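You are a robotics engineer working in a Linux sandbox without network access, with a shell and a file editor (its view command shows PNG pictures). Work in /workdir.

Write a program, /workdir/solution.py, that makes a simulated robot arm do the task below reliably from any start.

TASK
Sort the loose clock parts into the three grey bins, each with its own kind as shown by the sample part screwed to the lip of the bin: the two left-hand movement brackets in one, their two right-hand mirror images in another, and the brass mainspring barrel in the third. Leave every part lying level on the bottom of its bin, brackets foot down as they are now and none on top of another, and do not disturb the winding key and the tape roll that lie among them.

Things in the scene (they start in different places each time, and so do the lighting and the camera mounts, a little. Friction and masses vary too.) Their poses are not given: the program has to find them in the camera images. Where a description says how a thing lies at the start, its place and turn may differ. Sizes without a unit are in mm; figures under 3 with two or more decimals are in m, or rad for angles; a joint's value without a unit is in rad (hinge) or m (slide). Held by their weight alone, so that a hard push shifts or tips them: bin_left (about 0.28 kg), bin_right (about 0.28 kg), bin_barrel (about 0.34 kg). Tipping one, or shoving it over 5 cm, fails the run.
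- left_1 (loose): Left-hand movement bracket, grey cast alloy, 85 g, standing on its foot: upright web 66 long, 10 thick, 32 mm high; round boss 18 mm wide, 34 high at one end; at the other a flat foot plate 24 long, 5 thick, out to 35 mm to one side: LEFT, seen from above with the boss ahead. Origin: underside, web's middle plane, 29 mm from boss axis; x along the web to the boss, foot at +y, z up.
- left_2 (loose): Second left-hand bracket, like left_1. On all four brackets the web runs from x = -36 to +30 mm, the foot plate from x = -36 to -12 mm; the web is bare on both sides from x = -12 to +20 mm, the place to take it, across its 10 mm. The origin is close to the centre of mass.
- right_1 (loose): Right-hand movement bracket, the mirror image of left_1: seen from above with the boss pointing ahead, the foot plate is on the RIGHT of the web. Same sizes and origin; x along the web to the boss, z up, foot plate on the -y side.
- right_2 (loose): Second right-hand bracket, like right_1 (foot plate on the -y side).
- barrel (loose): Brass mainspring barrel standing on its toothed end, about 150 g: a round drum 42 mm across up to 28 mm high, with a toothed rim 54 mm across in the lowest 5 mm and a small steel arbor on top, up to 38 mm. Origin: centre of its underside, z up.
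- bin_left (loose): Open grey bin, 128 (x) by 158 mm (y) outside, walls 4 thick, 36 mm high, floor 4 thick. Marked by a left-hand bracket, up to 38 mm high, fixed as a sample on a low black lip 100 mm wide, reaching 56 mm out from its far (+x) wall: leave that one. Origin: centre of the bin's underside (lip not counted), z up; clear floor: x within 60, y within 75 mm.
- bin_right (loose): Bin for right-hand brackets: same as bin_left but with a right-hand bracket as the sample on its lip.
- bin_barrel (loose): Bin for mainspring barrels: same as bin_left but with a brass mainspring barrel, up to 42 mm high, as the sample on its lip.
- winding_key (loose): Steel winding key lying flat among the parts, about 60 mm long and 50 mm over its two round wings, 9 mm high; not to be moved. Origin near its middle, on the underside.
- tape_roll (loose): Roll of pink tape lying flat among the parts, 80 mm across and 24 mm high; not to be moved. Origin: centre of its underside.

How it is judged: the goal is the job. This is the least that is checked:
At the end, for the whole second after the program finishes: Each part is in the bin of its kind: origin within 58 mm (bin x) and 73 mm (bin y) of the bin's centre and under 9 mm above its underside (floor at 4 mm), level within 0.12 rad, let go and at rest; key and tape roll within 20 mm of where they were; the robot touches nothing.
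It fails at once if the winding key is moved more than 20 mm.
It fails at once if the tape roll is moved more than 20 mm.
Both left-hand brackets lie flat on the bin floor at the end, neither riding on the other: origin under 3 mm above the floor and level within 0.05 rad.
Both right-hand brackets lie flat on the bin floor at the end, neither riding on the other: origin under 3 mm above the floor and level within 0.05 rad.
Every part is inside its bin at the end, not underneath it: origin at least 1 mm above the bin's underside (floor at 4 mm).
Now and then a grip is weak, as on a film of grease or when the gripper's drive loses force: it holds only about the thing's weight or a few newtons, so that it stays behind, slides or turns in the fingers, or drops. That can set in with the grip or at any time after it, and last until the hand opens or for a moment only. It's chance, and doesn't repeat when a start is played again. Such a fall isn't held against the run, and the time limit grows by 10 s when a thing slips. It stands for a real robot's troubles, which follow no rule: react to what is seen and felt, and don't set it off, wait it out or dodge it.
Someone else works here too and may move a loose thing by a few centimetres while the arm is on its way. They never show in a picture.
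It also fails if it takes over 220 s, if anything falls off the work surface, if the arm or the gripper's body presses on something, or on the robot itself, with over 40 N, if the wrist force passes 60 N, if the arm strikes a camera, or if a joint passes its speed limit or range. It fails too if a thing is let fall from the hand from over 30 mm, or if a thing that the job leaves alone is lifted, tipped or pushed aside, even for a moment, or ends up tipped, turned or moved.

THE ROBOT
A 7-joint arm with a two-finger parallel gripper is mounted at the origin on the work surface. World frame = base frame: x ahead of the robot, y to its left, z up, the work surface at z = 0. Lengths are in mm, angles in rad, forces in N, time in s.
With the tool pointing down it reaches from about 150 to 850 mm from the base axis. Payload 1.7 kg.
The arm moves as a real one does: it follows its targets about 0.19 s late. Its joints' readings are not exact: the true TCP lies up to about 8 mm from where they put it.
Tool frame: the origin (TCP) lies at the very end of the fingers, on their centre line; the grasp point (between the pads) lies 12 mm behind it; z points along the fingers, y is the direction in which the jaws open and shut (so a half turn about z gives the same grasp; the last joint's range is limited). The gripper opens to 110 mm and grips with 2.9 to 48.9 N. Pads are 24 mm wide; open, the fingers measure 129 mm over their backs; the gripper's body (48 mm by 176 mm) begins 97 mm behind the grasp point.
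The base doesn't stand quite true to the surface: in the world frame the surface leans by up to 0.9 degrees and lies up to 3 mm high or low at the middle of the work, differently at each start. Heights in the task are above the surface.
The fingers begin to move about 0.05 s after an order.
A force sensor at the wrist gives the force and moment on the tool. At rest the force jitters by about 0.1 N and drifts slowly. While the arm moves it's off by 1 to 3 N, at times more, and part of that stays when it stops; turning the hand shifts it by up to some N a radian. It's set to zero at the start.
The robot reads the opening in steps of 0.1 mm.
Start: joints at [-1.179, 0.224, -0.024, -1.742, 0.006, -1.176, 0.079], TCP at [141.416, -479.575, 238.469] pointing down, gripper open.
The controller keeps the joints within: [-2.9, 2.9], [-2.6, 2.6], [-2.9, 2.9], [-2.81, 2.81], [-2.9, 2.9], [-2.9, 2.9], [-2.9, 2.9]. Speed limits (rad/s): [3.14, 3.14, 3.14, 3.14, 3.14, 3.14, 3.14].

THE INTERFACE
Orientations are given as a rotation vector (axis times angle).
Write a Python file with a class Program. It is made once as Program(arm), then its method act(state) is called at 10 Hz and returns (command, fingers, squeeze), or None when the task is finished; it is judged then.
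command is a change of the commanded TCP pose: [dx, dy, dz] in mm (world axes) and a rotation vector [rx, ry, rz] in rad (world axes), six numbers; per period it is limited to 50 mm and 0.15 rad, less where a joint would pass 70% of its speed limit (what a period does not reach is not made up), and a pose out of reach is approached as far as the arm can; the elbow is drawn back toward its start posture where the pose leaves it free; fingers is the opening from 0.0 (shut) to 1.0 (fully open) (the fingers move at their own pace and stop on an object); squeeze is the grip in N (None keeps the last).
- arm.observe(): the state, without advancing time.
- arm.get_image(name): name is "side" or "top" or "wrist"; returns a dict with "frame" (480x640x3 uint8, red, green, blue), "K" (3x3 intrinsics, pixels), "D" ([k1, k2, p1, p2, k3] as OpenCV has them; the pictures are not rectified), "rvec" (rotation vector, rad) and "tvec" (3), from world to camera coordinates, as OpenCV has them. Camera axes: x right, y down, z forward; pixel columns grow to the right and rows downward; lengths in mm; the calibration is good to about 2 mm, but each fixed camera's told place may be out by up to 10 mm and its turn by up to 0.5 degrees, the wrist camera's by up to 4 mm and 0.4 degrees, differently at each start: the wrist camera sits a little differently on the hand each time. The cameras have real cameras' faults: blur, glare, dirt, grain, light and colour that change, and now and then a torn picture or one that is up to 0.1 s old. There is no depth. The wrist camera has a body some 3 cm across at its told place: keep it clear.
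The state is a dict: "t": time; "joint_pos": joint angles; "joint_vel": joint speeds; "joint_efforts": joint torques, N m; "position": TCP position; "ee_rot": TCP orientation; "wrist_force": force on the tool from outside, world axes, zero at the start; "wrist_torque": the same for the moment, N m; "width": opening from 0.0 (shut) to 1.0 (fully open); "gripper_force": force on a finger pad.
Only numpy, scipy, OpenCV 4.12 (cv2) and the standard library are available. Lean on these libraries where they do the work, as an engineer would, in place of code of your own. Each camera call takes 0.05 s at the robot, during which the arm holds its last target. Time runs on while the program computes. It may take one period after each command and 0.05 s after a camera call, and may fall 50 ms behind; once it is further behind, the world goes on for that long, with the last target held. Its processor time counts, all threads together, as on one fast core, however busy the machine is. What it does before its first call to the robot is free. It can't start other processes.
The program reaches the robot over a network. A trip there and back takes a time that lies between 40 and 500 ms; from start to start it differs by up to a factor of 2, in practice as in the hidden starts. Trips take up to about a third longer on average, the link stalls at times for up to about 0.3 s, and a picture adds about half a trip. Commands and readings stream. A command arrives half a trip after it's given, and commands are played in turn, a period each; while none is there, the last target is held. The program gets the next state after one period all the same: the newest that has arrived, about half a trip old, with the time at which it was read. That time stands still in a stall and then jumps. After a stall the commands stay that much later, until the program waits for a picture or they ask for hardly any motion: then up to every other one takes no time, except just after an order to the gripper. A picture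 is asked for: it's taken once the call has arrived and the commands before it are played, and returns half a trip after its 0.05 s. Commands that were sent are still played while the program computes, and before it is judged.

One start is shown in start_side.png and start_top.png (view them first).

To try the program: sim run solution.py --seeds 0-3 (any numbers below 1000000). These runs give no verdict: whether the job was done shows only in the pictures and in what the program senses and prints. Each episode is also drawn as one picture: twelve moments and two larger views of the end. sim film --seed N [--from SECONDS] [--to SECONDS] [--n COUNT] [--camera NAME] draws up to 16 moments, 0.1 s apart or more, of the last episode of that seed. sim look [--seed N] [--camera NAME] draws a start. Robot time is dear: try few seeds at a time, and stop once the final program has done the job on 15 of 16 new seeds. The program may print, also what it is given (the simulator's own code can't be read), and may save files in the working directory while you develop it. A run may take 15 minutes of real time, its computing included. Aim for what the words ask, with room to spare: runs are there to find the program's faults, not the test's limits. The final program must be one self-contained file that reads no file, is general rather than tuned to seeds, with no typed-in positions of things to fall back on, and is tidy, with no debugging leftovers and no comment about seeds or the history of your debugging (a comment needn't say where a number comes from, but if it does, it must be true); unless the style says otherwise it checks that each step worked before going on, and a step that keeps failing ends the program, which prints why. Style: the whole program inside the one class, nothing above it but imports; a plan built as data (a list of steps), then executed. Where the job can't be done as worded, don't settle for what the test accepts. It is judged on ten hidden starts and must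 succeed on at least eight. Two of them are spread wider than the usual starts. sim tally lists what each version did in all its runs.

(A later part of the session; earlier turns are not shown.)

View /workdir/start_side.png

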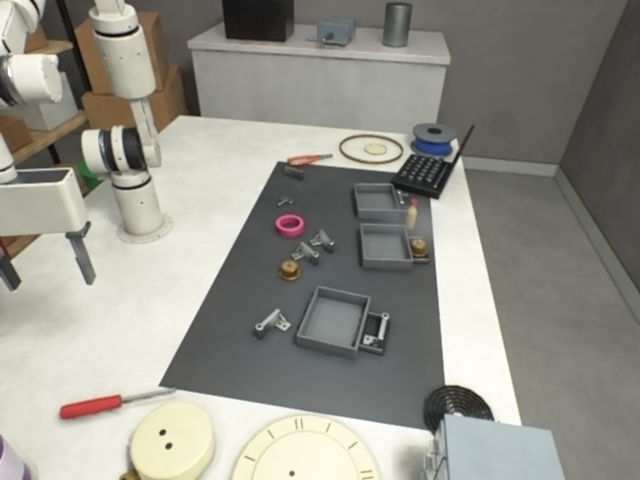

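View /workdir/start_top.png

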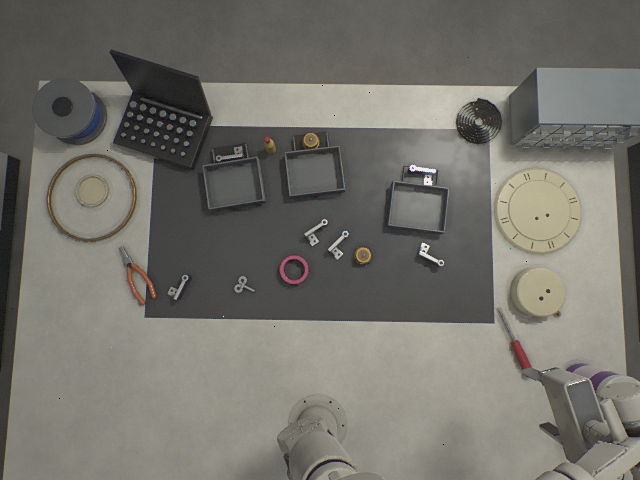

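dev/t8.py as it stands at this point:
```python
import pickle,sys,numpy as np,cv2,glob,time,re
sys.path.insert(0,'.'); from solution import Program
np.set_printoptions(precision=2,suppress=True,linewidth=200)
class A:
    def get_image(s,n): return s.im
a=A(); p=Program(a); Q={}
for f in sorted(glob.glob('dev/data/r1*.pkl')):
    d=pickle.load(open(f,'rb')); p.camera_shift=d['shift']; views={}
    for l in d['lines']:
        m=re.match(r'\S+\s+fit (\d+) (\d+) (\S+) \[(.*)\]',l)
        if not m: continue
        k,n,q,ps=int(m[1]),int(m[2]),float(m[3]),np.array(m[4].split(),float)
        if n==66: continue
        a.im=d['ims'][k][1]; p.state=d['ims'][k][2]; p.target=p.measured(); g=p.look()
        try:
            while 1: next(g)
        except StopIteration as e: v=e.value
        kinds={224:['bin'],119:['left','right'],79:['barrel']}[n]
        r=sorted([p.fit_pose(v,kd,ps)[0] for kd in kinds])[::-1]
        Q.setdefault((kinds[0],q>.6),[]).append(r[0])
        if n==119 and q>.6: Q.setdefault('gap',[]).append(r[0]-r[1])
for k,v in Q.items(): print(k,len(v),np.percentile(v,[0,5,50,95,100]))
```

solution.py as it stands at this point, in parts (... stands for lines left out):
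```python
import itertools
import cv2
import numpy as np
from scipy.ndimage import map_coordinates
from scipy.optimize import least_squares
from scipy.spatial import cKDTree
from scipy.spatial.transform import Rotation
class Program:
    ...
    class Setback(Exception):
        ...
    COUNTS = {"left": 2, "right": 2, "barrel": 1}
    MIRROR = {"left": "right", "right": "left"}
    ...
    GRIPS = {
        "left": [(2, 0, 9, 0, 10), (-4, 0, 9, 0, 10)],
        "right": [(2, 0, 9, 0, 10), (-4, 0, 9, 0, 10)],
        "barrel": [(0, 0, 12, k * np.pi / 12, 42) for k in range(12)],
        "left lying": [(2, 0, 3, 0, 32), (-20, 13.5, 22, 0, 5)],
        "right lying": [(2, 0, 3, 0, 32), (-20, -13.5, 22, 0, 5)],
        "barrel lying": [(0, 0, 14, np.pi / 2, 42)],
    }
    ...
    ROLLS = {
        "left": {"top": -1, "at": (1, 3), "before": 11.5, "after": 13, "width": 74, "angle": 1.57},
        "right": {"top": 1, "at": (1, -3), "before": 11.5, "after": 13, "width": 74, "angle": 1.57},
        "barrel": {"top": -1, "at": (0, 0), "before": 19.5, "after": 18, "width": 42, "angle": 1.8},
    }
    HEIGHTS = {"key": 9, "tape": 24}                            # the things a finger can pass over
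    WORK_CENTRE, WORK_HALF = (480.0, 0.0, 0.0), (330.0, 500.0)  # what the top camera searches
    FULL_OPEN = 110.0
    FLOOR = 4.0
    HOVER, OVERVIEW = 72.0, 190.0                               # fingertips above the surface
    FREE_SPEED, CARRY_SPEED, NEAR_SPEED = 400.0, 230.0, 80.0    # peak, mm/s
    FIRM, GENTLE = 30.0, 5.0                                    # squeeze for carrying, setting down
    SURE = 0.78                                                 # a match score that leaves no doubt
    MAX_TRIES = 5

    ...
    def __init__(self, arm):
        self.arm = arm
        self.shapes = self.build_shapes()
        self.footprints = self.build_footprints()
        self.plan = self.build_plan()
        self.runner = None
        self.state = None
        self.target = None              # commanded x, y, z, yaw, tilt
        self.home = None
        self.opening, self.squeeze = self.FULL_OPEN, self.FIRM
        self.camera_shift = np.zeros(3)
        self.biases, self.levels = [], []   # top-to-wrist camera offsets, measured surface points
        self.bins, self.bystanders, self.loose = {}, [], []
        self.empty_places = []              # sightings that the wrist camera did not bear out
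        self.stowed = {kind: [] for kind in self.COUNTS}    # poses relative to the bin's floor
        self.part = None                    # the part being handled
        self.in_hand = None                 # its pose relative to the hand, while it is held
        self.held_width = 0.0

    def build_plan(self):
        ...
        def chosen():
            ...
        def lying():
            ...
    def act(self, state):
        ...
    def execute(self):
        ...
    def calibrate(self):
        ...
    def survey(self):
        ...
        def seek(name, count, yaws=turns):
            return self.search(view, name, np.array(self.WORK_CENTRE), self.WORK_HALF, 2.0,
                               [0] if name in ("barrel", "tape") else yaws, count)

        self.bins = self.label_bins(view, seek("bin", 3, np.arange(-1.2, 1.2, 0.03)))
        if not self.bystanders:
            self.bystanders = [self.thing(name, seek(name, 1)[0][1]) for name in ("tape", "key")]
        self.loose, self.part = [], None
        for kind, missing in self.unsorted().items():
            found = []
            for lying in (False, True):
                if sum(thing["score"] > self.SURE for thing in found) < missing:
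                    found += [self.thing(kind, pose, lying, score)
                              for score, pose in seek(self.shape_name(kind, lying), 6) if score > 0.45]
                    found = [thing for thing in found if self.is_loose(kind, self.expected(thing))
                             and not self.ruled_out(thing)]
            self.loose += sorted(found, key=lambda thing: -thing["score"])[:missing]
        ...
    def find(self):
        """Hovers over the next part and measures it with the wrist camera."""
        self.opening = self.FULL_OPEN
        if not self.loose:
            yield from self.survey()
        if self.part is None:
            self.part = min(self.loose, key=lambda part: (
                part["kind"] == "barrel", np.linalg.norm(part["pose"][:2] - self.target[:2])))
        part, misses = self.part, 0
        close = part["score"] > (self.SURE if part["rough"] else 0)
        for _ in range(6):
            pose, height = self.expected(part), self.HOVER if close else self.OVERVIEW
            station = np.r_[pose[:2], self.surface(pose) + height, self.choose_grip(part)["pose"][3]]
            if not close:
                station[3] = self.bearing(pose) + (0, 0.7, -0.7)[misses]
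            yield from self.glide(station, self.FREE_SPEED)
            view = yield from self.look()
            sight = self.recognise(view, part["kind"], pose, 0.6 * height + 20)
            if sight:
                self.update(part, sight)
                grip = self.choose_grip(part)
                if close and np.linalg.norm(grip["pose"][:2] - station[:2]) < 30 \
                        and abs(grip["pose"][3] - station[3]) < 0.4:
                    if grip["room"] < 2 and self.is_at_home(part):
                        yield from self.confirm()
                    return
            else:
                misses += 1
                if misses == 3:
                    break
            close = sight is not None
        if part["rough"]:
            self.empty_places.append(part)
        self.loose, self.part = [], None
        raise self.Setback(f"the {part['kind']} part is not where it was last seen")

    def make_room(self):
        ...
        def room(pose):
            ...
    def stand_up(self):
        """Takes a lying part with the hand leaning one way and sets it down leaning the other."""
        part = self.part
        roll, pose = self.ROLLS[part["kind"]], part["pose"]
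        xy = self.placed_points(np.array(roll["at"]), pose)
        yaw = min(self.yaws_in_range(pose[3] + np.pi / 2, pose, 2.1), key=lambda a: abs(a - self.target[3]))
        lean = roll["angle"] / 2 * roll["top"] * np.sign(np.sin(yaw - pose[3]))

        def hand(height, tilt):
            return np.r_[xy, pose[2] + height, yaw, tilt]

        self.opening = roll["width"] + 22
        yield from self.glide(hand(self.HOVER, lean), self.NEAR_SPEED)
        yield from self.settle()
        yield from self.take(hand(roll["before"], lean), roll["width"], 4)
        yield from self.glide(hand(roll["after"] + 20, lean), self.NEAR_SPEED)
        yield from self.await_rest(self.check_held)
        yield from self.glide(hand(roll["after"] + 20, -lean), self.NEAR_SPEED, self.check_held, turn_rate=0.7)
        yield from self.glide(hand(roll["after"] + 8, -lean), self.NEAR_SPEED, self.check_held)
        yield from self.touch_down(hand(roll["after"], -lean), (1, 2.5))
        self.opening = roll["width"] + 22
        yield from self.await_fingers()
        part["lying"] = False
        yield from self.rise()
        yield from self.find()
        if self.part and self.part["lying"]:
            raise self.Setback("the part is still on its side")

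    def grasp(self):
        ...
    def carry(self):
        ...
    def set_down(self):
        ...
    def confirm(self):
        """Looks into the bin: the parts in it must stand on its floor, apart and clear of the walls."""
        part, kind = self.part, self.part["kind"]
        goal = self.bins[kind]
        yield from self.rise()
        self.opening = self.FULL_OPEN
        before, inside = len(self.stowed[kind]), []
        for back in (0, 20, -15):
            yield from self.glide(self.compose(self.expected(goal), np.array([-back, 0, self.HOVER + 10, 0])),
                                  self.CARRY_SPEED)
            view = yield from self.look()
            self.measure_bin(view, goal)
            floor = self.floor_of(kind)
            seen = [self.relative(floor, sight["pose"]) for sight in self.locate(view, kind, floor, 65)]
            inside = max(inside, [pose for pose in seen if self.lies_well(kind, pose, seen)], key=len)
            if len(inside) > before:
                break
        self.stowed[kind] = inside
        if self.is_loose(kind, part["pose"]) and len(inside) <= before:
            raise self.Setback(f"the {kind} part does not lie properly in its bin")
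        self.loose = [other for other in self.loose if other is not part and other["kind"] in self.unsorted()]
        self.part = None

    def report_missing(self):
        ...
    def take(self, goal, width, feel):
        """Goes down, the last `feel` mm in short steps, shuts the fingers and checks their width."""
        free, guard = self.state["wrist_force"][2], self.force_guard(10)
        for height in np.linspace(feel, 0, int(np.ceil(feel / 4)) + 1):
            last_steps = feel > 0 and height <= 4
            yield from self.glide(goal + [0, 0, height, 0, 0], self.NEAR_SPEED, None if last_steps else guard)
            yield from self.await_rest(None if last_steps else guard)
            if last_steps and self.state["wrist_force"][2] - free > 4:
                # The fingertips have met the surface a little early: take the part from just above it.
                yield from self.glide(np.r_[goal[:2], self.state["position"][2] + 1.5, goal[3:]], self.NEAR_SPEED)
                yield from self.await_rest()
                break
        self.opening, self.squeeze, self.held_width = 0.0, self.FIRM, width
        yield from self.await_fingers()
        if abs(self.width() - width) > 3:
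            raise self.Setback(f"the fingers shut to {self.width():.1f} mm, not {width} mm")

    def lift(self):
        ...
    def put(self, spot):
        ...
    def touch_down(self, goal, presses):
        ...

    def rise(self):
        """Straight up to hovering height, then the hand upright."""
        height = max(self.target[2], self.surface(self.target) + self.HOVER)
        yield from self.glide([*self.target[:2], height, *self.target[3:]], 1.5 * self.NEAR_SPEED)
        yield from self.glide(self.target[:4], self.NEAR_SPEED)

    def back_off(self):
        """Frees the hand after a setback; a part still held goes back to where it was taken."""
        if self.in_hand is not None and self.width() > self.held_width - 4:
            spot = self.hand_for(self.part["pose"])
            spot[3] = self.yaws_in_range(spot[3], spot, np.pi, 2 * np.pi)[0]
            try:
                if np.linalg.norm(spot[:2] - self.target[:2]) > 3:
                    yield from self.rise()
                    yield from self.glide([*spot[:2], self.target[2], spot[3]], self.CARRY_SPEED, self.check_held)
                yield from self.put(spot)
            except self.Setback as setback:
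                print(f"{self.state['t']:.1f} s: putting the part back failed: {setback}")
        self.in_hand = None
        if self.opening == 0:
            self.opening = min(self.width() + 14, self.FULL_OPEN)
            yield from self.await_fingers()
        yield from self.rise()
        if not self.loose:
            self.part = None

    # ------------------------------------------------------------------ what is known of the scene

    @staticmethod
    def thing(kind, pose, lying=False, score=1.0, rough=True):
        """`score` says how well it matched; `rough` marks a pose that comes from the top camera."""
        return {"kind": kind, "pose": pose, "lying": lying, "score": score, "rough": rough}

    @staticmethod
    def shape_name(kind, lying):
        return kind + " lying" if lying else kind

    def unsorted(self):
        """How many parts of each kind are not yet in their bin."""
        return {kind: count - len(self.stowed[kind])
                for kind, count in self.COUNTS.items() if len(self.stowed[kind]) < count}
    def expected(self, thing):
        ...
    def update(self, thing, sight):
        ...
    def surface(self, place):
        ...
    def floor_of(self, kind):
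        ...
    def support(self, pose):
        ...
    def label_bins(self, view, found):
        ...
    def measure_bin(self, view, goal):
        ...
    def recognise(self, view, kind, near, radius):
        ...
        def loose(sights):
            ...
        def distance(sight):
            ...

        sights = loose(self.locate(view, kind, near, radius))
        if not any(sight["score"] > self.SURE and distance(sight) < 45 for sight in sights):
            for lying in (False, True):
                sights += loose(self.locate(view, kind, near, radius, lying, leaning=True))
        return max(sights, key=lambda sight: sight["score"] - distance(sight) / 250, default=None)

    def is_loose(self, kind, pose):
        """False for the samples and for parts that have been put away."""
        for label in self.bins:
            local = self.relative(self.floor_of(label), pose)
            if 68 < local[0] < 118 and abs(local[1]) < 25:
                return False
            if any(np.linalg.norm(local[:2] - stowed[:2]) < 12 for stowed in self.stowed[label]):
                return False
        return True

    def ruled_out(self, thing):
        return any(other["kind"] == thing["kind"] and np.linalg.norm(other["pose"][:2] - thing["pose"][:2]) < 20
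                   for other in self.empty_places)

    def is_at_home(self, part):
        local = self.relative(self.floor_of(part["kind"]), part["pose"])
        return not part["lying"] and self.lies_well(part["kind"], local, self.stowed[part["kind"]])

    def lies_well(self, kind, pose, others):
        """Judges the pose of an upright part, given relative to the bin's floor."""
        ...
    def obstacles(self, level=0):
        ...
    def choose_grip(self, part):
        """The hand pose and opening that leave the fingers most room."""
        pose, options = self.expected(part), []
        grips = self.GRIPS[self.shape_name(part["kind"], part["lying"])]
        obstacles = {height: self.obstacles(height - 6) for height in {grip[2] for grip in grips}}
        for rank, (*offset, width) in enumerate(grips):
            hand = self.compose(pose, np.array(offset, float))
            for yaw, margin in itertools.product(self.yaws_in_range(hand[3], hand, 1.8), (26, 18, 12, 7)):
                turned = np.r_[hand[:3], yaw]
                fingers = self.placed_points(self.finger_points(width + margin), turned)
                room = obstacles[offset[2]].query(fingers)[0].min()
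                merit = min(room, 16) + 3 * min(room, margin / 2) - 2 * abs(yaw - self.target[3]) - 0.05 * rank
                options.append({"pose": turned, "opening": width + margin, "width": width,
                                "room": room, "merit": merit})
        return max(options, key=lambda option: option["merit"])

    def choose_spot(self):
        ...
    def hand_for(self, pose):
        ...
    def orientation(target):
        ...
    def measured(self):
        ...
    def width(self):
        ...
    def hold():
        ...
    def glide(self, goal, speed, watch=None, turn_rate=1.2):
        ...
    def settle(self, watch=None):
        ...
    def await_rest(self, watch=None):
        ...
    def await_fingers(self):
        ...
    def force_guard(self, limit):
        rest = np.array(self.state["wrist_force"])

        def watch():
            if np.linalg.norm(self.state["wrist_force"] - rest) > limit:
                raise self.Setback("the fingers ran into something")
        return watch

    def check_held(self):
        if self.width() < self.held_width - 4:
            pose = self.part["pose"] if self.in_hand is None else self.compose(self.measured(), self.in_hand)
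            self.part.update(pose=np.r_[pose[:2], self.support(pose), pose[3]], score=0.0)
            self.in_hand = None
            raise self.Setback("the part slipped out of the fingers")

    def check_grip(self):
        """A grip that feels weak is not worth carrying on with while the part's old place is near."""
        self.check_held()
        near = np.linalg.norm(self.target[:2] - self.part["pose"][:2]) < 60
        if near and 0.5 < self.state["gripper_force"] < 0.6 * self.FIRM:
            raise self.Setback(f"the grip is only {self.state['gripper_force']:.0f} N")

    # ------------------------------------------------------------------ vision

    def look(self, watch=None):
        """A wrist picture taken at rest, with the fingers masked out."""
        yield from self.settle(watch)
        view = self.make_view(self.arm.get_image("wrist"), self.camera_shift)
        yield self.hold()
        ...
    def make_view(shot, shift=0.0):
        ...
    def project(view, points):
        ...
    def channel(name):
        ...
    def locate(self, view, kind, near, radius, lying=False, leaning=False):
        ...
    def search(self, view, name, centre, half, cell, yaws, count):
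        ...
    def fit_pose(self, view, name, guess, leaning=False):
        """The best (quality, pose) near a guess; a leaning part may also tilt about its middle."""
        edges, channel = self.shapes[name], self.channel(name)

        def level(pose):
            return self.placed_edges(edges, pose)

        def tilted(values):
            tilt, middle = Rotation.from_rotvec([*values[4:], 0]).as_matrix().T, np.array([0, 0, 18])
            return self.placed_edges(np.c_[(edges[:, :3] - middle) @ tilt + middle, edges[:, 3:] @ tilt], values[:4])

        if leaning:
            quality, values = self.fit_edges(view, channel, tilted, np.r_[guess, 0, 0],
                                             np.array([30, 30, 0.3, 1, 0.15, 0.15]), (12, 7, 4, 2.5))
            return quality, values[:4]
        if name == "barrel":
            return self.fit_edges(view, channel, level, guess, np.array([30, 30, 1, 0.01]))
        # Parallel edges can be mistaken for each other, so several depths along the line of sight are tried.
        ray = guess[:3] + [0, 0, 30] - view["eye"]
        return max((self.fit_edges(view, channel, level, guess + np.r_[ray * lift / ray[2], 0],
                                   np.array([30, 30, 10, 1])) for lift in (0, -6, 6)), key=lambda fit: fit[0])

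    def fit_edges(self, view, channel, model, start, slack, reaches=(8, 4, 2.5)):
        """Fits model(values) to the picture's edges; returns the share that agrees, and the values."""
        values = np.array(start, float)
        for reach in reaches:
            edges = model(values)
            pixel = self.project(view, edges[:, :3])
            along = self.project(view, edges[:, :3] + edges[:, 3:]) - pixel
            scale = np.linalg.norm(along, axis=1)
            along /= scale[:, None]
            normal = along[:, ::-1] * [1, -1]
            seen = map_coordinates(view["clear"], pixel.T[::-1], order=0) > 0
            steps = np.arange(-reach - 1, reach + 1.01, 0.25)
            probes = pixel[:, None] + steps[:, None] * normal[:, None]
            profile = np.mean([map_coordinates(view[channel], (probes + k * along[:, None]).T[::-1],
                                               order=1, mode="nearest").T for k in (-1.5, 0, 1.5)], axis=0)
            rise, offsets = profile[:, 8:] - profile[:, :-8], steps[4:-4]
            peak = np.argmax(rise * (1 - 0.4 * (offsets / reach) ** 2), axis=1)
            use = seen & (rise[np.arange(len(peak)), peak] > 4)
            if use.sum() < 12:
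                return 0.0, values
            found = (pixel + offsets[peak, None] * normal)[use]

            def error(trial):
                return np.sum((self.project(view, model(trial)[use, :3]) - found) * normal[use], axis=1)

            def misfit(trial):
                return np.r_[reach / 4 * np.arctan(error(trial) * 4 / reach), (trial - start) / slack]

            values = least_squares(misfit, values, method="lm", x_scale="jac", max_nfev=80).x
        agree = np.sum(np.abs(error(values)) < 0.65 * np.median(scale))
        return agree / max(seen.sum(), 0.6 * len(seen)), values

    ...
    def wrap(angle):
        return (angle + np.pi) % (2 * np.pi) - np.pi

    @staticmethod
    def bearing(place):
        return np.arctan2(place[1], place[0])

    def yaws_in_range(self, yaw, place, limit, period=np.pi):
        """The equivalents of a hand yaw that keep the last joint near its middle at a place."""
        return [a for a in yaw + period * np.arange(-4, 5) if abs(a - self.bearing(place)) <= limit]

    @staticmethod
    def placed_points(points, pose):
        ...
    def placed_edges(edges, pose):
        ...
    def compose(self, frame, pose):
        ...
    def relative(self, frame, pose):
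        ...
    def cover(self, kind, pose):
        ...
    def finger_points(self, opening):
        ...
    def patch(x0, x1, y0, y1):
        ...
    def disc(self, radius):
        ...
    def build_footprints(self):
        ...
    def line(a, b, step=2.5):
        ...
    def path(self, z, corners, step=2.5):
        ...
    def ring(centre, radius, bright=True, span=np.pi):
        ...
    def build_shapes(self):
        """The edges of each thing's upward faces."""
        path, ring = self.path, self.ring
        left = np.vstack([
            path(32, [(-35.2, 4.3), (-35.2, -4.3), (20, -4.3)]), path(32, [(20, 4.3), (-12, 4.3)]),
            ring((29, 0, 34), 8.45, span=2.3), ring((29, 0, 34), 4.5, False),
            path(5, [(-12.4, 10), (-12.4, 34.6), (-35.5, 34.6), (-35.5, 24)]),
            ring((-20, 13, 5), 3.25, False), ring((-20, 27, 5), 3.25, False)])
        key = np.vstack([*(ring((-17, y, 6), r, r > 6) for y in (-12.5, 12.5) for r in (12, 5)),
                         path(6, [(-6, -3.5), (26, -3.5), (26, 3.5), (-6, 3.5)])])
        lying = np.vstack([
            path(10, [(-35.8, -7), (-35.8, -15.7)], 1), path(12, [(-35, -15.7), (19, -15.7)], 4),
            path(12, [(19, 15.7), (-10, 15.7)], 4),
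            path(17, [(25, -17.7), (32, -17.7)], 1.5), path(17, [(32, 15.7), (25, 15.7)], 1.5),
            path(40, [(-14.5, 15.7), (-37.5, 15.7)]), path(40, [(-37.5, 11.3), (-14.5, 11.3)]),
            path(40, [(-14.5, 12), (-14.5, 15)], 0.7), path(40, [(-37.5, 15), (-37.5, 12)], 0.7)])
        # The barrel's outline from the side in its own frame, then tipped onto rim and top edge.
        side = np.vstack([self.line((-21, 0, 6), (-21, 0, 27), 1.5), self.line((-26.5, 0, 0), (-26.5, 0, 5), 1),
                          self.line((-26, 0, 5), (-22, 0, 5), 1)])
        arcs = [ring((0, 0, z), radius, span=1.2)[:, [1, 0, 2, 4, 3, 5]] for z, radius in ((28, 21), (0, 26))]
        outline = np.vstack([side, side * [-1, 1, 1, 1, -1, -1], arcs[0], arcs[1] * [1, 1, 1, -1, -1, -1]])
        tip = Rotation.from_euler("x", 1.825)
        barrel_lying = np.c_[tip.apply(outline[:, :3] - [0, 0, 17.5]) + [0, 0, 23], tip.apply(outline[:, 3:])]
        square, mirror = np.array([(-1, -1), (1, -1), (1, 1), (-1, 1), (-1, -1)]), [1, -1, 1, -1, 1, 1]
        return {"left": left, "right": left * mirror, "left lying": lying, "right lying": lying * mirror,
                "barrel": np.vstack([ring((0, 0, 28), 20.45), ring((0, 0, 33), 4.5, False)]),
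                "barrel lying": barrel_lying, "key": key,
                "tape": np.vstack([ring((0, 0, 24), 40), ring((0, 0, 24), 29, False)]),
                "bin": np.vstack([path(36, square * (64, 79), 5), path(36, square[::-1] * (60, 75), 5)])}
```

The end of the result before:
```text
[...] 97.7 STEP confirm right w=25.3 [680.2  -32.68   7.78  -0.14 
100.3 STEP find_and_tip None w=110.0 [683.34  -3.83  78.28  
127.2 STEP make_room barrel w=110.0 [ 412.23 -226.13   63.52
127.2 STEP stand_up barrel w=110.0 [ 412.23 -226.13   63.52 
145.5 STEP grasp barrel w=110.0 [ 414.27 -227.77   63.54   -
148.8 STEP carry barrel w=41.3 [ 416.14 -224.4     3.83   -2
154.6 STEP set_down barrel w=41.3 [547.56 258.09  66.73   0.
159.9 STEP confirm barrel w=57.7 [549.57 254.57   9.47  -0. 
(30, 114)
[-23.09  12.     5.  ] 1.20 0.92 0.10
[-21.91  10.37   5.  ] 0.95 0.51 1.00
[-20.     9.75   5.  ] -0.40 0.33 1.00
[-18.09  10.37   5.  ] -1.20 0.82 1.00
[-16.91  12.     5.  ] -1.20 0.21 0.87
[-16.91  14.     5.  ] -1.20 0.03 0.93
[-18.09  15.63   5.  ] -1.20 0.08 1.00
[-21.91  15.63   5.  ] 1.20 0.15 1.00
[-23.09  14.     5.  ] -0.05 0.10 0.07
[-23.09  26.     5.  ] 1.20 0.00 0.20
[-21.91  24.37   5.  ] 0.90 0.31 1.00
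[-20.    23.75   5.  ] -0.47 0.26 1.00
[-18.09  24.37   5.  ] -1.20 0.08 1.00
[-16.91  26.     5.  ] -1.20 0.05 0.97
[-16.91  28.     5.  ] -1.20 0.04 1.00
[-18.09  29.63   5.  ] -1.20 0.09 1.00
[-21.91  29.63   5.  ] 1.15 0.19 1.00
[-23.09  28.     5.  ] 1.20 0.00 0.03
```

```bash
cd /workdir; python3 - <<'E'
exec(open('/workdir/dev/ed.py').read())
rep("ring((-20, 13, 5), 3.25, False), ring((-20, 27, 5)","ring((-22, 13, 5), 3.25, False), ring((-22, 27, 5)")
between("    def check_held","    # ------------------------------------------------------------------ vision",'''    def check_held(self):
        if self.width() < self.held_width - 4:
            self.lost_at = self.measured()
            raise self.Setback("the part slipped out of the fingers")

    def check_grip(self):
        """While the part's old place is near, a grip that feels weak is worth taking anew, once."""
        self.check_held()
        near = np.linalg.norm(self.target[:2] - self.part["pose"][:2]) < 60
        if near and 0 < self.state["gripper_force"] < self.FIRM / 3 and not self.part.get("retaken"):
            self.part["retaken"] = True
            raise self.Setback(f"the grip is only {self.state['gripper_force']:.1f} N")

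''')
between("    def back_off","    # ------------------------------------------------------------------ what is known",'''    def back_off(self):
        """Frees the hand after a setback; a part still held goes back to where it was taken."""
        if self.opening == 0:
            yield from self.await_rest()
        if self.in_hand is not None and self.width() > 3:
            self.held_width, self.lost_at = self.width(), None
            try:
                yield from self.put_back()
            except self.Setback as setback:
                print(f"{self.state['t']:.1f} s: putting the part back failed: {setback}")
        if self.lost_at is not None:
            pose = self.lost_at[:4] if self.in_hand is None else self.compose(self.lost_at, self.in_hand)
            self.part.update(pose=pose, score=0.0)
        self.in_hand = self.lost_at = None
        if self.opening == 0:
            self.opening = min(self.width() + 14, self.FULL_OPEN)
            yield from self.await_fingers()
        yield from self.rise()
        if not self.loose:
            self.part = None

    def put_back(self):
        spot = self.hand_for(self.part["pose"])
        spot[3] = self.bearing(spot) + self.wrap(spot[3] - self.bearing(spot))
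        if np.linalg.norm(spot[:2] - self.target[:2]) > 3:
            yield from self.rise()
            yield from self.glide([*spot[:2], self.target[2], spot[3]], self.CARRY_SPEED, self.check_held)
        yield from self.put(spot)

''')
rep("        self.held_width = 0.0\n","        self.held_width = 0.0\n        self.lost_at = None                 # where the hand was when the part slipped out\n")
rep("def yaws_in_range(self, yaw, place, limit, period=np.pi):","def yaws_in_range(self, yaw, place):")
rep("yaw + period * np.arange(-4, 5) if abs(a - self.bearing(place)) <= limit]","yaw + np.pi * np.arange(-4, 5) if abs(a - self.bearing(place)) <= 1.75]")
rep("self.yaws_in_range(hand[3], hand, 1.8)","self.yaws_in_range(hand[3], hand)")
rep("pose[3] + np.pi / 2, pose, 2.1)","pose[3] + np.pi / 2, pose)")
between('''        if name == "barrel":
            return self.fit_edges''',"    def fit_edges",'''        if name == "barrel":
            return self.fit_edges(view, channel, level, guess, np.array([30, 30, 1, 0.01]))
        # A rim's two edges can be mistaken for each other, so it is tried at several depths.
        ray = guess[:3] + [0, 0, 36] - view["eye"]
        fits = [self.fit_edges(view, channel, level, guess + np.r_[ray * lift / ray[2], 0], np.array([30, 30, 10, 1]))
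                for lift in ((0, -4, 4, -8, 8) if name == "bin" else (0,))]
        return max(fits, key=lambda fit: fit[0])

''')
rep('''                    found = [thing for thing in found if self.is_loose(kind, self.expected(thing))
                             and not self.ruled_out(thing)]
''','''                    found = [thing for thing in found if self.worth_a_look(thing)]
''')
between("    def ruled_out","    def is_at_home",'''    def worth_a_look(self, thing):
        place = thing["pose"][:2]
        tried = any(other["kind"] == thing["kind"] and np.linalg.norm(other["pose"][:2] - place) < 20
                    for other in self.empty_places)
        return not tried and np.linalg.norm(place) < self.REACH and self.is_loose(self.expected(thing))

''')
rep("def is_loose(self, kind, pose)","def is_loose(self, pose)")
s=s.replace("self.is_loose(kind, ","self.is_loose(")
rep("    FULL_OPEN = 110.0\n","    REACH = 780.0\n    FULL_OPEN = 110.0\n")
rep('''        if part["rough"]:
            self.empty_places''','''        if part["rough"] and part["score"] < self.SURE:
            self.empty_places''')
save()
E
sed -i 's/,pose,1.7)/,pose)/' dev/tip.txt; python3 dev/t8.py; cat solution.py | head -520; awk 'length>120' solution.py
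```

```text
('left', True) 57 [0.86 0.97 1.   1.   1.  ]
gap 57 [0.21 0.26 0.34 0.39 0.4 ]
('bin', True) 52 [0.81 0.86 0.96 1.   1.  ]
('left', False) 41 [0.32 0.35 0.43 0.54 0.58]
('barrel', True) 8 [0.9  0.91 0.95 0.98 0.99]
('barrel', False) 2 [0.33 0.34 0.43 0.52 0.53]
import itertools

import cv2
import numpy as np
from scipy.ndimage import map_coordinates
from scipy.optimize import least_squares
from scipy.spatial import cKDTree
from scipy.spatial.transform import Rotation


class Program:
    """Sorts the clock parts into the bins marked with their kind.

    The top camera finds everything roughly and reads the samples; the wrist camera measures each
    part and bin just before it is used. Things are found by matching their edges. A pose is
    (x, y, z, yaw), in mm and rad. Steps are generators that yield one arm command per period.
    """

    class Setback(Exception):
        """A step did not achieve what it was for."""

    COUNTS = {"left": 2, "right": 2, "barrel": 1}
    MIRROR = {"left": "right", "right": "left"}
    # Ways to take a part from above: (x, y, fingertip height, yaw, width between the pads).
    # A part on its side has a level frame of its own, with the part's top toward -y (+y for "right").
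    GRIPS = {
        "left": [(2, 0, 9, 0, 10), (-4, 0, 9, 0, 10)],
        "right": [(2, 0, 9, 0, 10), (-4, 0, 9, 0, 10)],
        "barrel": [(0, 0, 12, k * np.pi / 12, 42) for k in range(12)],
        "left lying": [(2, 0, 3, 0, 32), (-20, 13.5, 22, 0, 5)],
        "right lying": [(2, 0, 3, 0, 32), (-20, -13.5, 22, 0, 5)],
        "barrel lying": [(0, 0, 14, np.pi / 2, 42)],
    }
    # Rolling a lying part upright about its x axis: side its top is on, where the fingertips go,
    # their height before and after, width between the pads, and the angle to roll.
    ROLLS = {
        "left": {"top": -1, "at": (1, 3), "before": 11.5, "after": 13, "width": 74, "angle": 1.57},
        "right": {"top": 1, "at": (1, -3), "before": 11.5, "after": 13, "width": 74, "angle": 1.57},
        "barrel": {"top": -1, "at": (0, 0), "before": 19.5, "after": 18, "width": 42, "angle": 1.8},
    }
    HEIGHTS = {"key": 9, "tape": 24}                            # the things a finger can pass over
    WORK_CENTRE, WORK_HALF = (480.0, 0.0, 0.0), (330.0, 500.0)  # what the top camera searches
    REACH = 780.0
    FULL_OPEN = 110.0
    FLOOR = 4.0
    HOVER, OVERVIEW = 72.0, 190.0                               # fingertips above the surface
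    FREE_SPEED, CARRY_SPEED, NEAR_SPEED = 400.0, 230.0, 80.0    # peak, mm/s
    FIRM, GENTLE = 30.0, 5.0                                    # squeeze for carrying, setting down
    SURE = 0.78                                                 # a match score that leaves no doubt
    MAX_TRIES = 5

    # ------------------------------------------------------------------ plan and its execution

    def __init__(self, arm):
        self.arm = arm
        self.shapes = self.build_shapes()
        self.footprints = self.build_footprints()
        self.plan = self.build_plan()
        self.runner = None
        self.state = None
        self.target = None              # commanded x, y, z, yaw, tilt
        self.home = None
        self.opening, self.squeeze = self.FULL_OPEN, self.FIRM
        self.camera_shift = np.zeros(3)
        self.biases, self.levels = [], []   # top-to-wrist camera offsets, measured surface points
        self.bins, self.bystanders, self.loose = {}, [], []
        self.empty_places = []              # sightings that the wrist camera did not bear out
        self.stowed = {kind: [] for kind in self.COUNTS}    # poses relative to the bin's floor
        self.part = None                    # the part being handled
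        self.in_hand = None                 # its pose relative to the hand, while it is held
        self.held_width = 0.0
        self.lost_at = None                 # where the hand was when the part slipped out

    def build_plan(self):
        """A list of steps, each with its condition and the step to go back to when it fails."""
        def chosen():
            return self.part is not None

        def lying():
            return chosen() and self.part["lying"]

        cycle = [(self.find, self.unsorted), (self.make_room, lying), (self.stand_up, lying),
                 (self.grasp, chosen), (self.carry, chosen), (self.set_down, chosen), (self.confirm, chosen)]
        plan = [{"do": self.calibrate, "when": self.unsorted, "retry": 0},
                {"do": self.survey, "when": self.unsorted, "retry": 1}]
        for _ in range(sum(self.COUNTS.values())):
            first = len(plan)
            plan += [{"do": do, "when": when, "retry": first} for do, when in cycle]
        return plan + [{"do": self.report_missing, "when": self.unsorted, "retry": first}]

    def act(self, state):
        self.state = state
        if self.runner is None:
            self.target = self.measured()
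            self.home = self.target.copy()
            self.runner = self.execute()
        command = next(self.runner, None)
        if command is None:
            return None
        return command, self.opening / self.FULL_OPEN, self.squeeze

    def execute(self):
        index, failures = 0, [0] * len(self.plan)
        while index < len(self.plan):
            step = self.plan[index]
            try:
                if step["when"]():
                    yield from step["do"]()
                index += 1
            except self.Setback as setback:
                print(f"{self.state['t']:.1f} s: {step['do'].__name__} failed: {setback}")
                index = step["retry"]
                failures[index] += 1
                yield from self.back_off()
                if failures[index] >= self.MAX_TRIES:
                    print(f"Giving up after {self.MAX_TRIES} tries: {setback}")
                    return
        print(f"{self.state['t']:.1f} s: all parts are in their bins")

    # ------------------------------------------------------------------ steps

    def calibrate(self):
        """Corrects the wrist camera's told place by where it sees the finger pads."""
        yield from self.settle()
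        edges = []
        for side in (-1, 1):
            y = side * self.width() / 2
            corners = [(-12, y, -26), (-12, y, 0), (12, y, 0)][::side]
            edges += [self.line(a, b, 1.5) for a, b in zip(corners, corners[1:])]
        edges = np.vstack(edges)
        hand = Rotation.from_rotvec(self.state["ee_rot"])
        edges = np.c_[hand.apply(edges[:, :3]) + self.state["position"], hand.apply(edges[:, 3:])]
        view = self.make_view(self.arm.get_image("wrist"))
        quality, shift = self.fit_edges(view, "grey", lambda v: edges + np.r_[v, 0, 0, 0],
                                        np.zeros(3), np.full(3, 30.0), (18, 8, 3))
        yield self.hold()
        if quality < 0.6 or np.linalg.norm(shift) > 9:
            yield from self.glide(self.target + [0, 20, 0, 0, 0], self.NEAR_SPEED)
            raise self.Setback("the fingers are not seen where they should be")
        self.camera_shift = view["R"] @ shift

    def survey(self):
        """Finds the bins, their kinds and all loose things with the top camera."""
        yield from self.glide(self.home, self.FREE_SPEED)
        yield from self.settle()
        shots = [self.arm.get_image("top") for _ in range(3)]
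        frame = np.median([shot["frame"] for shot in shots], axis=0).astype(np.uint8)
        view = self.make_view({**shots[0], "frame": frame})
        turns = np.arange(-np.pi, np.pi, 0.1)

        def seek(name, count, yaws=turns):
            return self.search(view, name, np.array(self.WORK_CENTRE), self.WORK_HALF, 2.0,
                               [0] if name in ("barrel", "tape") else yaws, count)

        self.bins = self.label_bins(view, seek("bin", 3, np.arange(-1.2, 1.2, 0.03)))
        if not self.bystanders:
            self.bystanders = [self.thing(name, seek(name, 1)[0][1]) for name in ("tape", "key")]
        self.loose, self.part = [], None
        for kind, missing in self.unsorted().items():
            found = []
            for lying in (False, True):
                if sum(thing["score"] > self.SURE for thing in found) < missing:
                    found += [self.thing(kind, pose, lying, score)
                              for score, pose in seek(self.shape_name(kind, lying), 6) if score > 0.45]
                    found = [thing for thing in found if self.worth_a_look(thing)]
            self.loose += sorted(found, key=lambda thing: -thing["score"])[:missing]
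        yield self.hold()
        if not self.loose:
            raise self.Setback("no loose part is in sight")

    def find(self):
        """Hovers over the next part and measures it with the wrist camera."""
        self.opening = self.FULL_OPEN
        if not self.loose:
            yield from self.survey()
        if self.part is None:
            self.part = min(self.loose, key=lambda part: (
                part["kind"] == "barrel", np.linalg.norm(part["pose"][:2] - self.target[:2])))
        part, misses = self.part, 0
        close = part["score"] > (self.SURE if part["rough"] else 0)
        for _ in range(6):
            pose, height = self.expected(part), self.HOVER if close else self.OVERVIEW
            station = np.r_[pose[:2], self.surface(pose) + height, self.choose_grip(part)["pose"][3]]
            if not close:
                station[3] = self.bearing(pose) + (0, 0.7, -0.7)[misses]
            yield from self.glide(station, self.FREE_SPEED)
            view = yield from self.look()
            sight = self.recognise(view, part["kind"], pose, 0.6 * height + 20)
            if sight:
                self.update(part, sight)
                grip = self.choose_grip(part)
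                if close and np.linalg.norm(grip["pose"][:2] - station[:2]) < 30 \
                        and abs(grip["pose"][3] - station[3]) < 0.4:
                    if grip["room"] < 2 and self.is_at_home(part):
                        yield from self.confirm()
                    return
            else:
                misses += 1
                if misses == 3:
                    break
            close = sight is not None
        if part["rough"] and part["score"] < self.SURE:
            self.empty_places.append(part)
        self.loose, self.part = [], None
        raise self.Setback(f"the {part['kind']} part is not where it was last seen")

    def make_room(self):
        """Moves a part that has fallen over to a free place, lying along the arm's reach."""
        sweep, obstacles = self.patch(-60, 60, -62, 62), self.obstacles()

        def room(pose):
            return obstacles.query(self.placed_points(sweep, pose))[0].min()

        pose = self.part["pose"]
        across = abs(np.sin(pose[3] - self.bearing(pose)))
        if room(pose) > 6 and across < 0.4 and 350 < np.linalg.norm(pose[:2]) < 560:
            return
        places = [np.array([x, y, 0.0, self.bearing((x, y))])
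                  for x in range(360, 521, 20) for y in range(-300, 301, 20)]
        place = max(places, key=lambda p: min(room(p), 25) - 0.02 * np.linalg.norm(p[:2] - pose[:2]))
        place[2] = self.surface(place)
        yield from self.grasp()
        yield from self.lift()
        spot = min((self.hand_for(place + [0, 0, 0, k * np.pi]) for k in (-1, 0, 1)),
                   key=lambda hand: abs(hand[3] - place[3]) + 0.1 * abs(hand[3] - self.target[3]))
        yield from self.glide([*spot[:2], self.target[2], spot[3]], self.CARRY_SPEED, self.check_grip)
        yield from self.put(spot)
        yield from self.rise()
        yield from self.find()

    def stand_up(self):
        """Takes a lying part with the hand leaning one way and sets it down leaning the other."""
        part = self.part
        roll, pose = self.ROLLS[part["kind"]], part["pose"]
        xy = self.placed_points(np.array(roll["at"]), pose)
        yaw = min(self.yaws_in_range(pose[3] + np.pi / 2, pose), key=lambda a: abs(a - self.target[3]))
        lean = roll["angle"] / 2 * roll["top"] * np.sign(np.sin(yaw - pose[3]))

        def hand(height, tilt):
            return np.r_[xy, pose[2] + height, yaw, tilt]

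        self.opening = roll["width"] + 22
        yield from self.glide(hand(self.HOVER, lean), self.NEAR_SPEED)
        yield from self.settle()
        yield from self.take(hand(roll["before"], lean), roll["width"], 4)
        yield from self.glide(hand(roll["after"] + 20, lean), self.NEAR_SPEED)
        yield from self.await_rest(self.check_held)
        yield from self.glide(hand(roll["after"] + 20, -lean), self.NEAR_SPEED, self.check_held, turn_rate=0.7)
        yield from self.glide(hand(roll["after"] + 8, -lean), self.NEAR_SPEED, self.check_held)
        yield from self.touch_down(hand(roll["after"], -lean), (1, 2.5))
        self.opening = roll["width"] + 22
        yield from self.await_fingers()
        part["lying"] = False
        yield from self.rise()
        yield from self.find()
        if self.part and self.part["lying"]:
            raise self.Setback("the part is still on its side")

    def grasp(self):
        """Takes the part from above; where room is short the fingers feel their way down."""
        part = self.part
        grip = self.choose_grip(part)
        goal, self.opening = grip["pose"], grip["opening"]
        above = part["pose"][2] + (60 if part["lying"] else 46)
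        yield from self.glide([*goal[:2], above, goal[3]], self.NEAR_SPEED)
        yield from self.await_fingers()
        if grip["room"] < 4:
            feel = part["pose"][2] + 40 - goal[2]
        else:
            feel = 8 if part["lying"] or part["score"] < self.SURE else 0
        yield from self.take(np.r_[goal, 0], grip["width"], feel)
        self.in_hand = self.relative(self.target, part["pose"])

    def carry(self):
        """Brings the part over a free spot in its bin and measures the bin."""
        goal = self.bins[self.part["kind"]]
        yield from self.lift()
        for height in (self.HOVER, self.HOVER, self.HOVER + 50):
            spot = self.choose_spot()
            yield from self.glide([*spot[:2], self.expected(goal)[2] + height, spot[3]],
                                  self.CARRY_SPEED, self.check_grip)
            view = yield from self.look(self.check_held)
            if self.measure_bin(view, goal):
                return
        self.loose = []
        raise self.Setback("the bin is not where it was last seen")

    def set_down(self):
        """Puts the part on the floor of its bin."""
        spot = self.choose_spot()
        yield from self.glide([*spot[:2], self.target[2], spot[3]], self.NEAR_SPEED, self.check_held)
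        yield from self.put(spot)

    def confirm(self):
        """Looks into the bin: the parts in it must stand on its floor, apart and clear of the walls."""
        part, kind = self.part, self.part["kind"]
        goal = self.bins[kind]
        yield from self.rise()
        self.opening = self.FULL_OPEN
        before, inside = len(self.stowed[kind]), []
        for back in (0, 20, -15):
            yield from self.glide(self.compose(self.expected(goal), np.array([-back, 0, self.HOVER + 10, 0])),
                                  self.CARRY_SPEED)
            view = yield from self.look()
            self.measure_bin(view, goal)
            floor = self.floor_of(kind)
            seen = [self.relative(floor, sight["pose"]) for sight in self.locate(view, kind, floor, 65)]
            inside = max(inside, [pose for pose in seen if self.lies_well(kind, pose, seen)], key=len)
            if len(inside) > before:
                break
        self.stowed[kind] = inside
        if self.is_loose(part["pose"]) and len(inside) <= before:
            raise self.Setback(f"the {kind} part does not lie properly in its bin")
        self.loose = [other for other in self.loose if other is not part and other["kind"] in self.unsorted()]
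        self.part = None

    def report_missing(self):
        """Reached only when the bins hold fewer parts than they should."""
        yield self.hold()
        raise self.Setback(f"parts are missing from their bins: {self.unsorted()}")

    # ------------------------------------------------------------------ handling

    def take(self, goal, width, feel):
        """Goes down, the last `feel` mm in short steps, shuts the fingers and checks their width."""
        free, guard = self.state["wrist_force"][2], self.force_guard(10)
        for height in np.linspace(feel, 0, int(np.ceil(feel / 4)) + 1):
            last_steps = feel > 0 and height <= 4
            yield from self.glide(goal + [0, 0, height, 0, 0], self.NEAR_SPEED, None if last_steps else guard)
            yield from self.await_rest(None if last_steps else guard)
            if last_steps and self.state["wrist_force"][2] - free > 4:
                # The fingertips have met the surface a little early: take the part from just above it.
                yield from self.glide(np.r_[goal[:2], self.state["position"][2] + 1.5, goal[3:]], self.NEAR_SPEED)
                yield from self.await_rest()
                break
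        self.opening, self.squeeze, self.held_width = 0.0, self.FIRM, width
        yield from self.await_fingers()
        if abs(self.width() - width) > 3:
            raise self.Setback(f"the fingers shut to {self.width():.1f} mm, not {width} mm")

    def lift(self):
        height = self.part["pose"][2] + self.HOVER - 9 - self.in_hand[2]
        yield from self.glide([*self.target[:2], height, self.target[3]], 1.5 * self.NEAR_SPEED, self.check_grip)

    def put(self, spot):
        """Sets the held part down with the hand at the spot, and lets go."""
        yield from self.glide(spot + [0, 0, 22, 0], self.NEAR_SPEED, self.check_held)
        yield from self.touch_down(np.r_[spot, 0], (1.5, 4, 6)[:1 if self.part["lying"] else 3])
        self.check_held()
        self.part["pose"] = self.compose(spot, self.in_hand)
        self.in_hand, self.opening = None, self.held_width + 16
        yield from self.await_fingers()

    def touch_down(self, goal, presses):
        """Lowers in a gentle grip, in which the part can seat itself, until it is felt to touch."""
        self.squeeze = self.GENTLE
        yield from self.await_rest()
        unloaded, guard = self.state["wrist_force"][2], self.force_guard(25)
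        for press in presses:
            yield from self.glide(goal - [0, 0, press, 0, 0], self.NEAR_SPEED / 2.5, guard)
            yield from self.await_rest(guard)
            if self.state["wrist_force"][2] - unloaded > 2 or self.width() < self.held_width - 4:
                return

    def rise(self):
        """Straight up to hovering height, then the hand upright."""
        height = max(self.target[2], self.surface(self.target) + self.HOVER)
        yield from self.glide([*self.target[:2], height, *self.target[3:]], 1.5 * self.NEAR_SPEED)
        yield from self.glide(self.target[:4], self.NEAR_SPEED)

    def back_off(self):
        """Frees the hand after a setback; a part still held goes back to where it was taken."""
        if self.opening == 0:
            yield from self.await_rest()
        if self.in_hand is not None and self.width() > 3:
            self.held_width, self.lost_at = self.width(), None
            try:
                yield from self.put_back()
            except self.Setback as setback:
                print(f"{self.state['t']:.1f} s: putting the part back failed: {setback}")
        if self.lost_at is not None:
            pose = self.lost_at[:4] if self.in_hand is None else self.compose(self.lost_at, self.in_hand)
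            self.part.update(pose=pose, score=0.0)
        self.in_hand = self.lost_at = None
        if self.opening == 0:
            self.opening = min(self.width() + 14, self.FULL_OPEN)
            yield from self.await_fingers()
        yield from self.rise()
        if not self.loose:
            self.part = None

    def put_back(self):
        spot = self.hand_for(self.part["pose"])
        spot[3] = self.bearing(spot) + self.wrap(spot[3] - self.bearing(spot))
        if np.linalg.norm(spot[:2] - self.target[:2]) > 3:
            yield from self.rise()
            yield from self.glide([*spot[:2], self.target[2], spot[3]], self.CARRY_SPEED, self.check_held)
        yield from self.put(spot)

    # ------------------------------------------------------------------ what is known of the scene

    @staticmethod
    def thing(kind, pose, lying=False, score=1.0, rough=True):
        """`score` says how well it matched; `rough` marks a pose that comes from the top camera."""
        return {"kind": kind, "pose": pose, "lying": lying, "score": score, "rough": rough}

    @staticmethod
    def shape_name(kind, lying):
        return kind + " lying" if lying else kind

    def unsorted(self):
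        """How many parts of each kind are not yet in their bin."""
        return {kind: count - len(self.stowed[kind])
                for kind, count in self.COUNTS.items() if len(self.stowed[kind]) < count}

    def expected(self, thing):
        """Where the wrist camera should find a thing."""
        pose = thing["pose"].copy()
        if thing["rough"]:
            if self.biases:
                pose[:2] += np.median(self.biases, axis=0)
            pose[2] = self.surface(pose)
        return pose

    def update(self, thing, sight):
        """Takes over a wrist camera sighting, learning the surface and the top camera's offset."""
        pose = sight["pose"]
        if thing["rough"] and not sight["lying"]:
            if np.linalg.norm(pose[:2] - self.expected(thing)[:2]) < 22:
                self.biases.append(pose[:2] - thing["pose"][:2])
            if thing["kind"] == "bin" or thing["kind"] in self.MIRROR and sight["score"] > self.SURE:
                self.levels.append(pose[:3])
        thing.update(sight)

    def surface(self, place):
        """Height of the work surface as the arm reads it: a plane through the measured things."""
        if not self.levels:
            return 0.0
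        points = np.array(self.levels)
        rows = np.c_[np.ones(len(points)), points[:, :2] - place[:2]]
        rows = np.vstack([rows, [0, 70, 0], [0, 0, 70]])
        return np.linalg.lstsq(rows, np.r_[points[:, 2], 0, 0], rcond=None)[0][0]

    def floor_of(self, kind):
        return self.expected(self.bins[kind]) + [0, 0, self.FLOOR, 0]

    def support(self, pose):
        """Height of what a thing at this place stands on: a bin's floor or the surface."""
        for floor in map(self.floor_of, self.bins):
            if np.all(np.abs(self.relative(floor, pose)[:2]) < (60, 75)):
                return floor[2]
        return self.surface(pose)

    def label_bins(self, view, found):
        """Gives each bin the kind of the sample on its lip."""
        if min(score for score, _ in found) < 0.33:
            raise self.Setback("three bins are not in sight")
        scores = []
        for _, pose in found:
            lip = self.compose(pose, np.array([92.0, 0, self.FLOOR, 0]))
            scores.append({kind: self.search(view, kind, lip, (24, 24), 2.0,
                                             np.arange(-np.pi, np.pi, 0.1), 1)[0][0]
                           for kind in self.COUNTS})
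        ranked = sorted((sum(s[kind] for s, kind in zip(scores, order)), order)
                        for order in itertools.permutations(self.COUNTS))
        if ranked[-1][0] - ranked[-2][0] < 0.12:
            raise self.Setback("the samples cannot be told apart")
        return {kind: self.thing("bin", pose) for kind, (_, pose) in zip(ranked[-1][1], found)}

    def measure_bin(self, view, goal):
        pose = self.expected(goal)
        _, guess = self.search(view, "bin", pose, (60, 60), 2.0, pose[3] + np.arange(-0.45, 0.46, 0.03), 1)[0]
        quality, fitted = self.fit_pose(view, "bin", guess)
        if quality > 0.5:
            self.update(goal, self.thing("bin", fitted, score=quality, rough=False))
        return quality > 0.5

    def recognise(self, view, kind, near, radius):
        """The loose part of a kind nearest to a place; fallen ones are tried if none stands there."""
        near = np.r_[near[:2], self.support(near), 0]

        def loose(sights):
            return [sight for sight in sights if self.is_loose(sight["pose"])]

        def distance(sight):
            return np.linalg.norm(sight["pose"][:2] - near[:2])

        sights = loose(self.locate(view, kind, near, radius))
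        if not any(sight["score"] > self.SURE and distance(sight) < 45 for sight in sights):
            for lying in (False, True):
                sights += loose(self.locate(view, kind, near, radius, lying, leaning=True))
        return max(sights, key=lambda sight: sight["score"] - distance(sight) / 250, default=None)

    def is_loose(self, pose):
        """False for the samples and for parts that have been put away."""
        for label in self.bins:
            local = self.relative(self.floor_of(label), pose)
            if 68 < local[0] < 118 and abs(local[1]) < 25:
                return False
            if any(np.linalg.norm(local[:2] - stowed[:2]) < 12 for stowed in self.stowed[label]):
                return False
        return True

    def worth_a_look(self, thing):
        place = thing["pose"][:2]
        tried = any(other["kind"] == thing["kind"] and np.linalg.norm(other["pose"][:2] - place) < 20
                    for other in self.empty_places)
        return not tried and np.linalg.norm(place) < self.REACH and self.is_loose(self.expected(thing))

    def is_at_home(self, part):
        local = self.relative(self.floor_of(part["kind"]), part["pose"])
        return not part["lying"] and self.lies_well(part["kind"], local, self.stowed[part["kind"]])

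    def lies_well(self, kind, pose, others):
        """Judges the pose of an upright part, given relative to the bin's floor."""
        points = self.cover(kind, pose)
        apart = all(cKDTree(self.cover(kind, other)).query(points)[0].min() > 2.2
                    for other in others if other is not pose)
        return apart and abs(pose[2]) < 5 and np.all(np.abs(points) < (62, 77))

            if quality < (0.7 if leaning else 0.64) or any(np.linalg.norm(pose[:2] - sight["pose"][:2]) < 10 for sight in sights):
```

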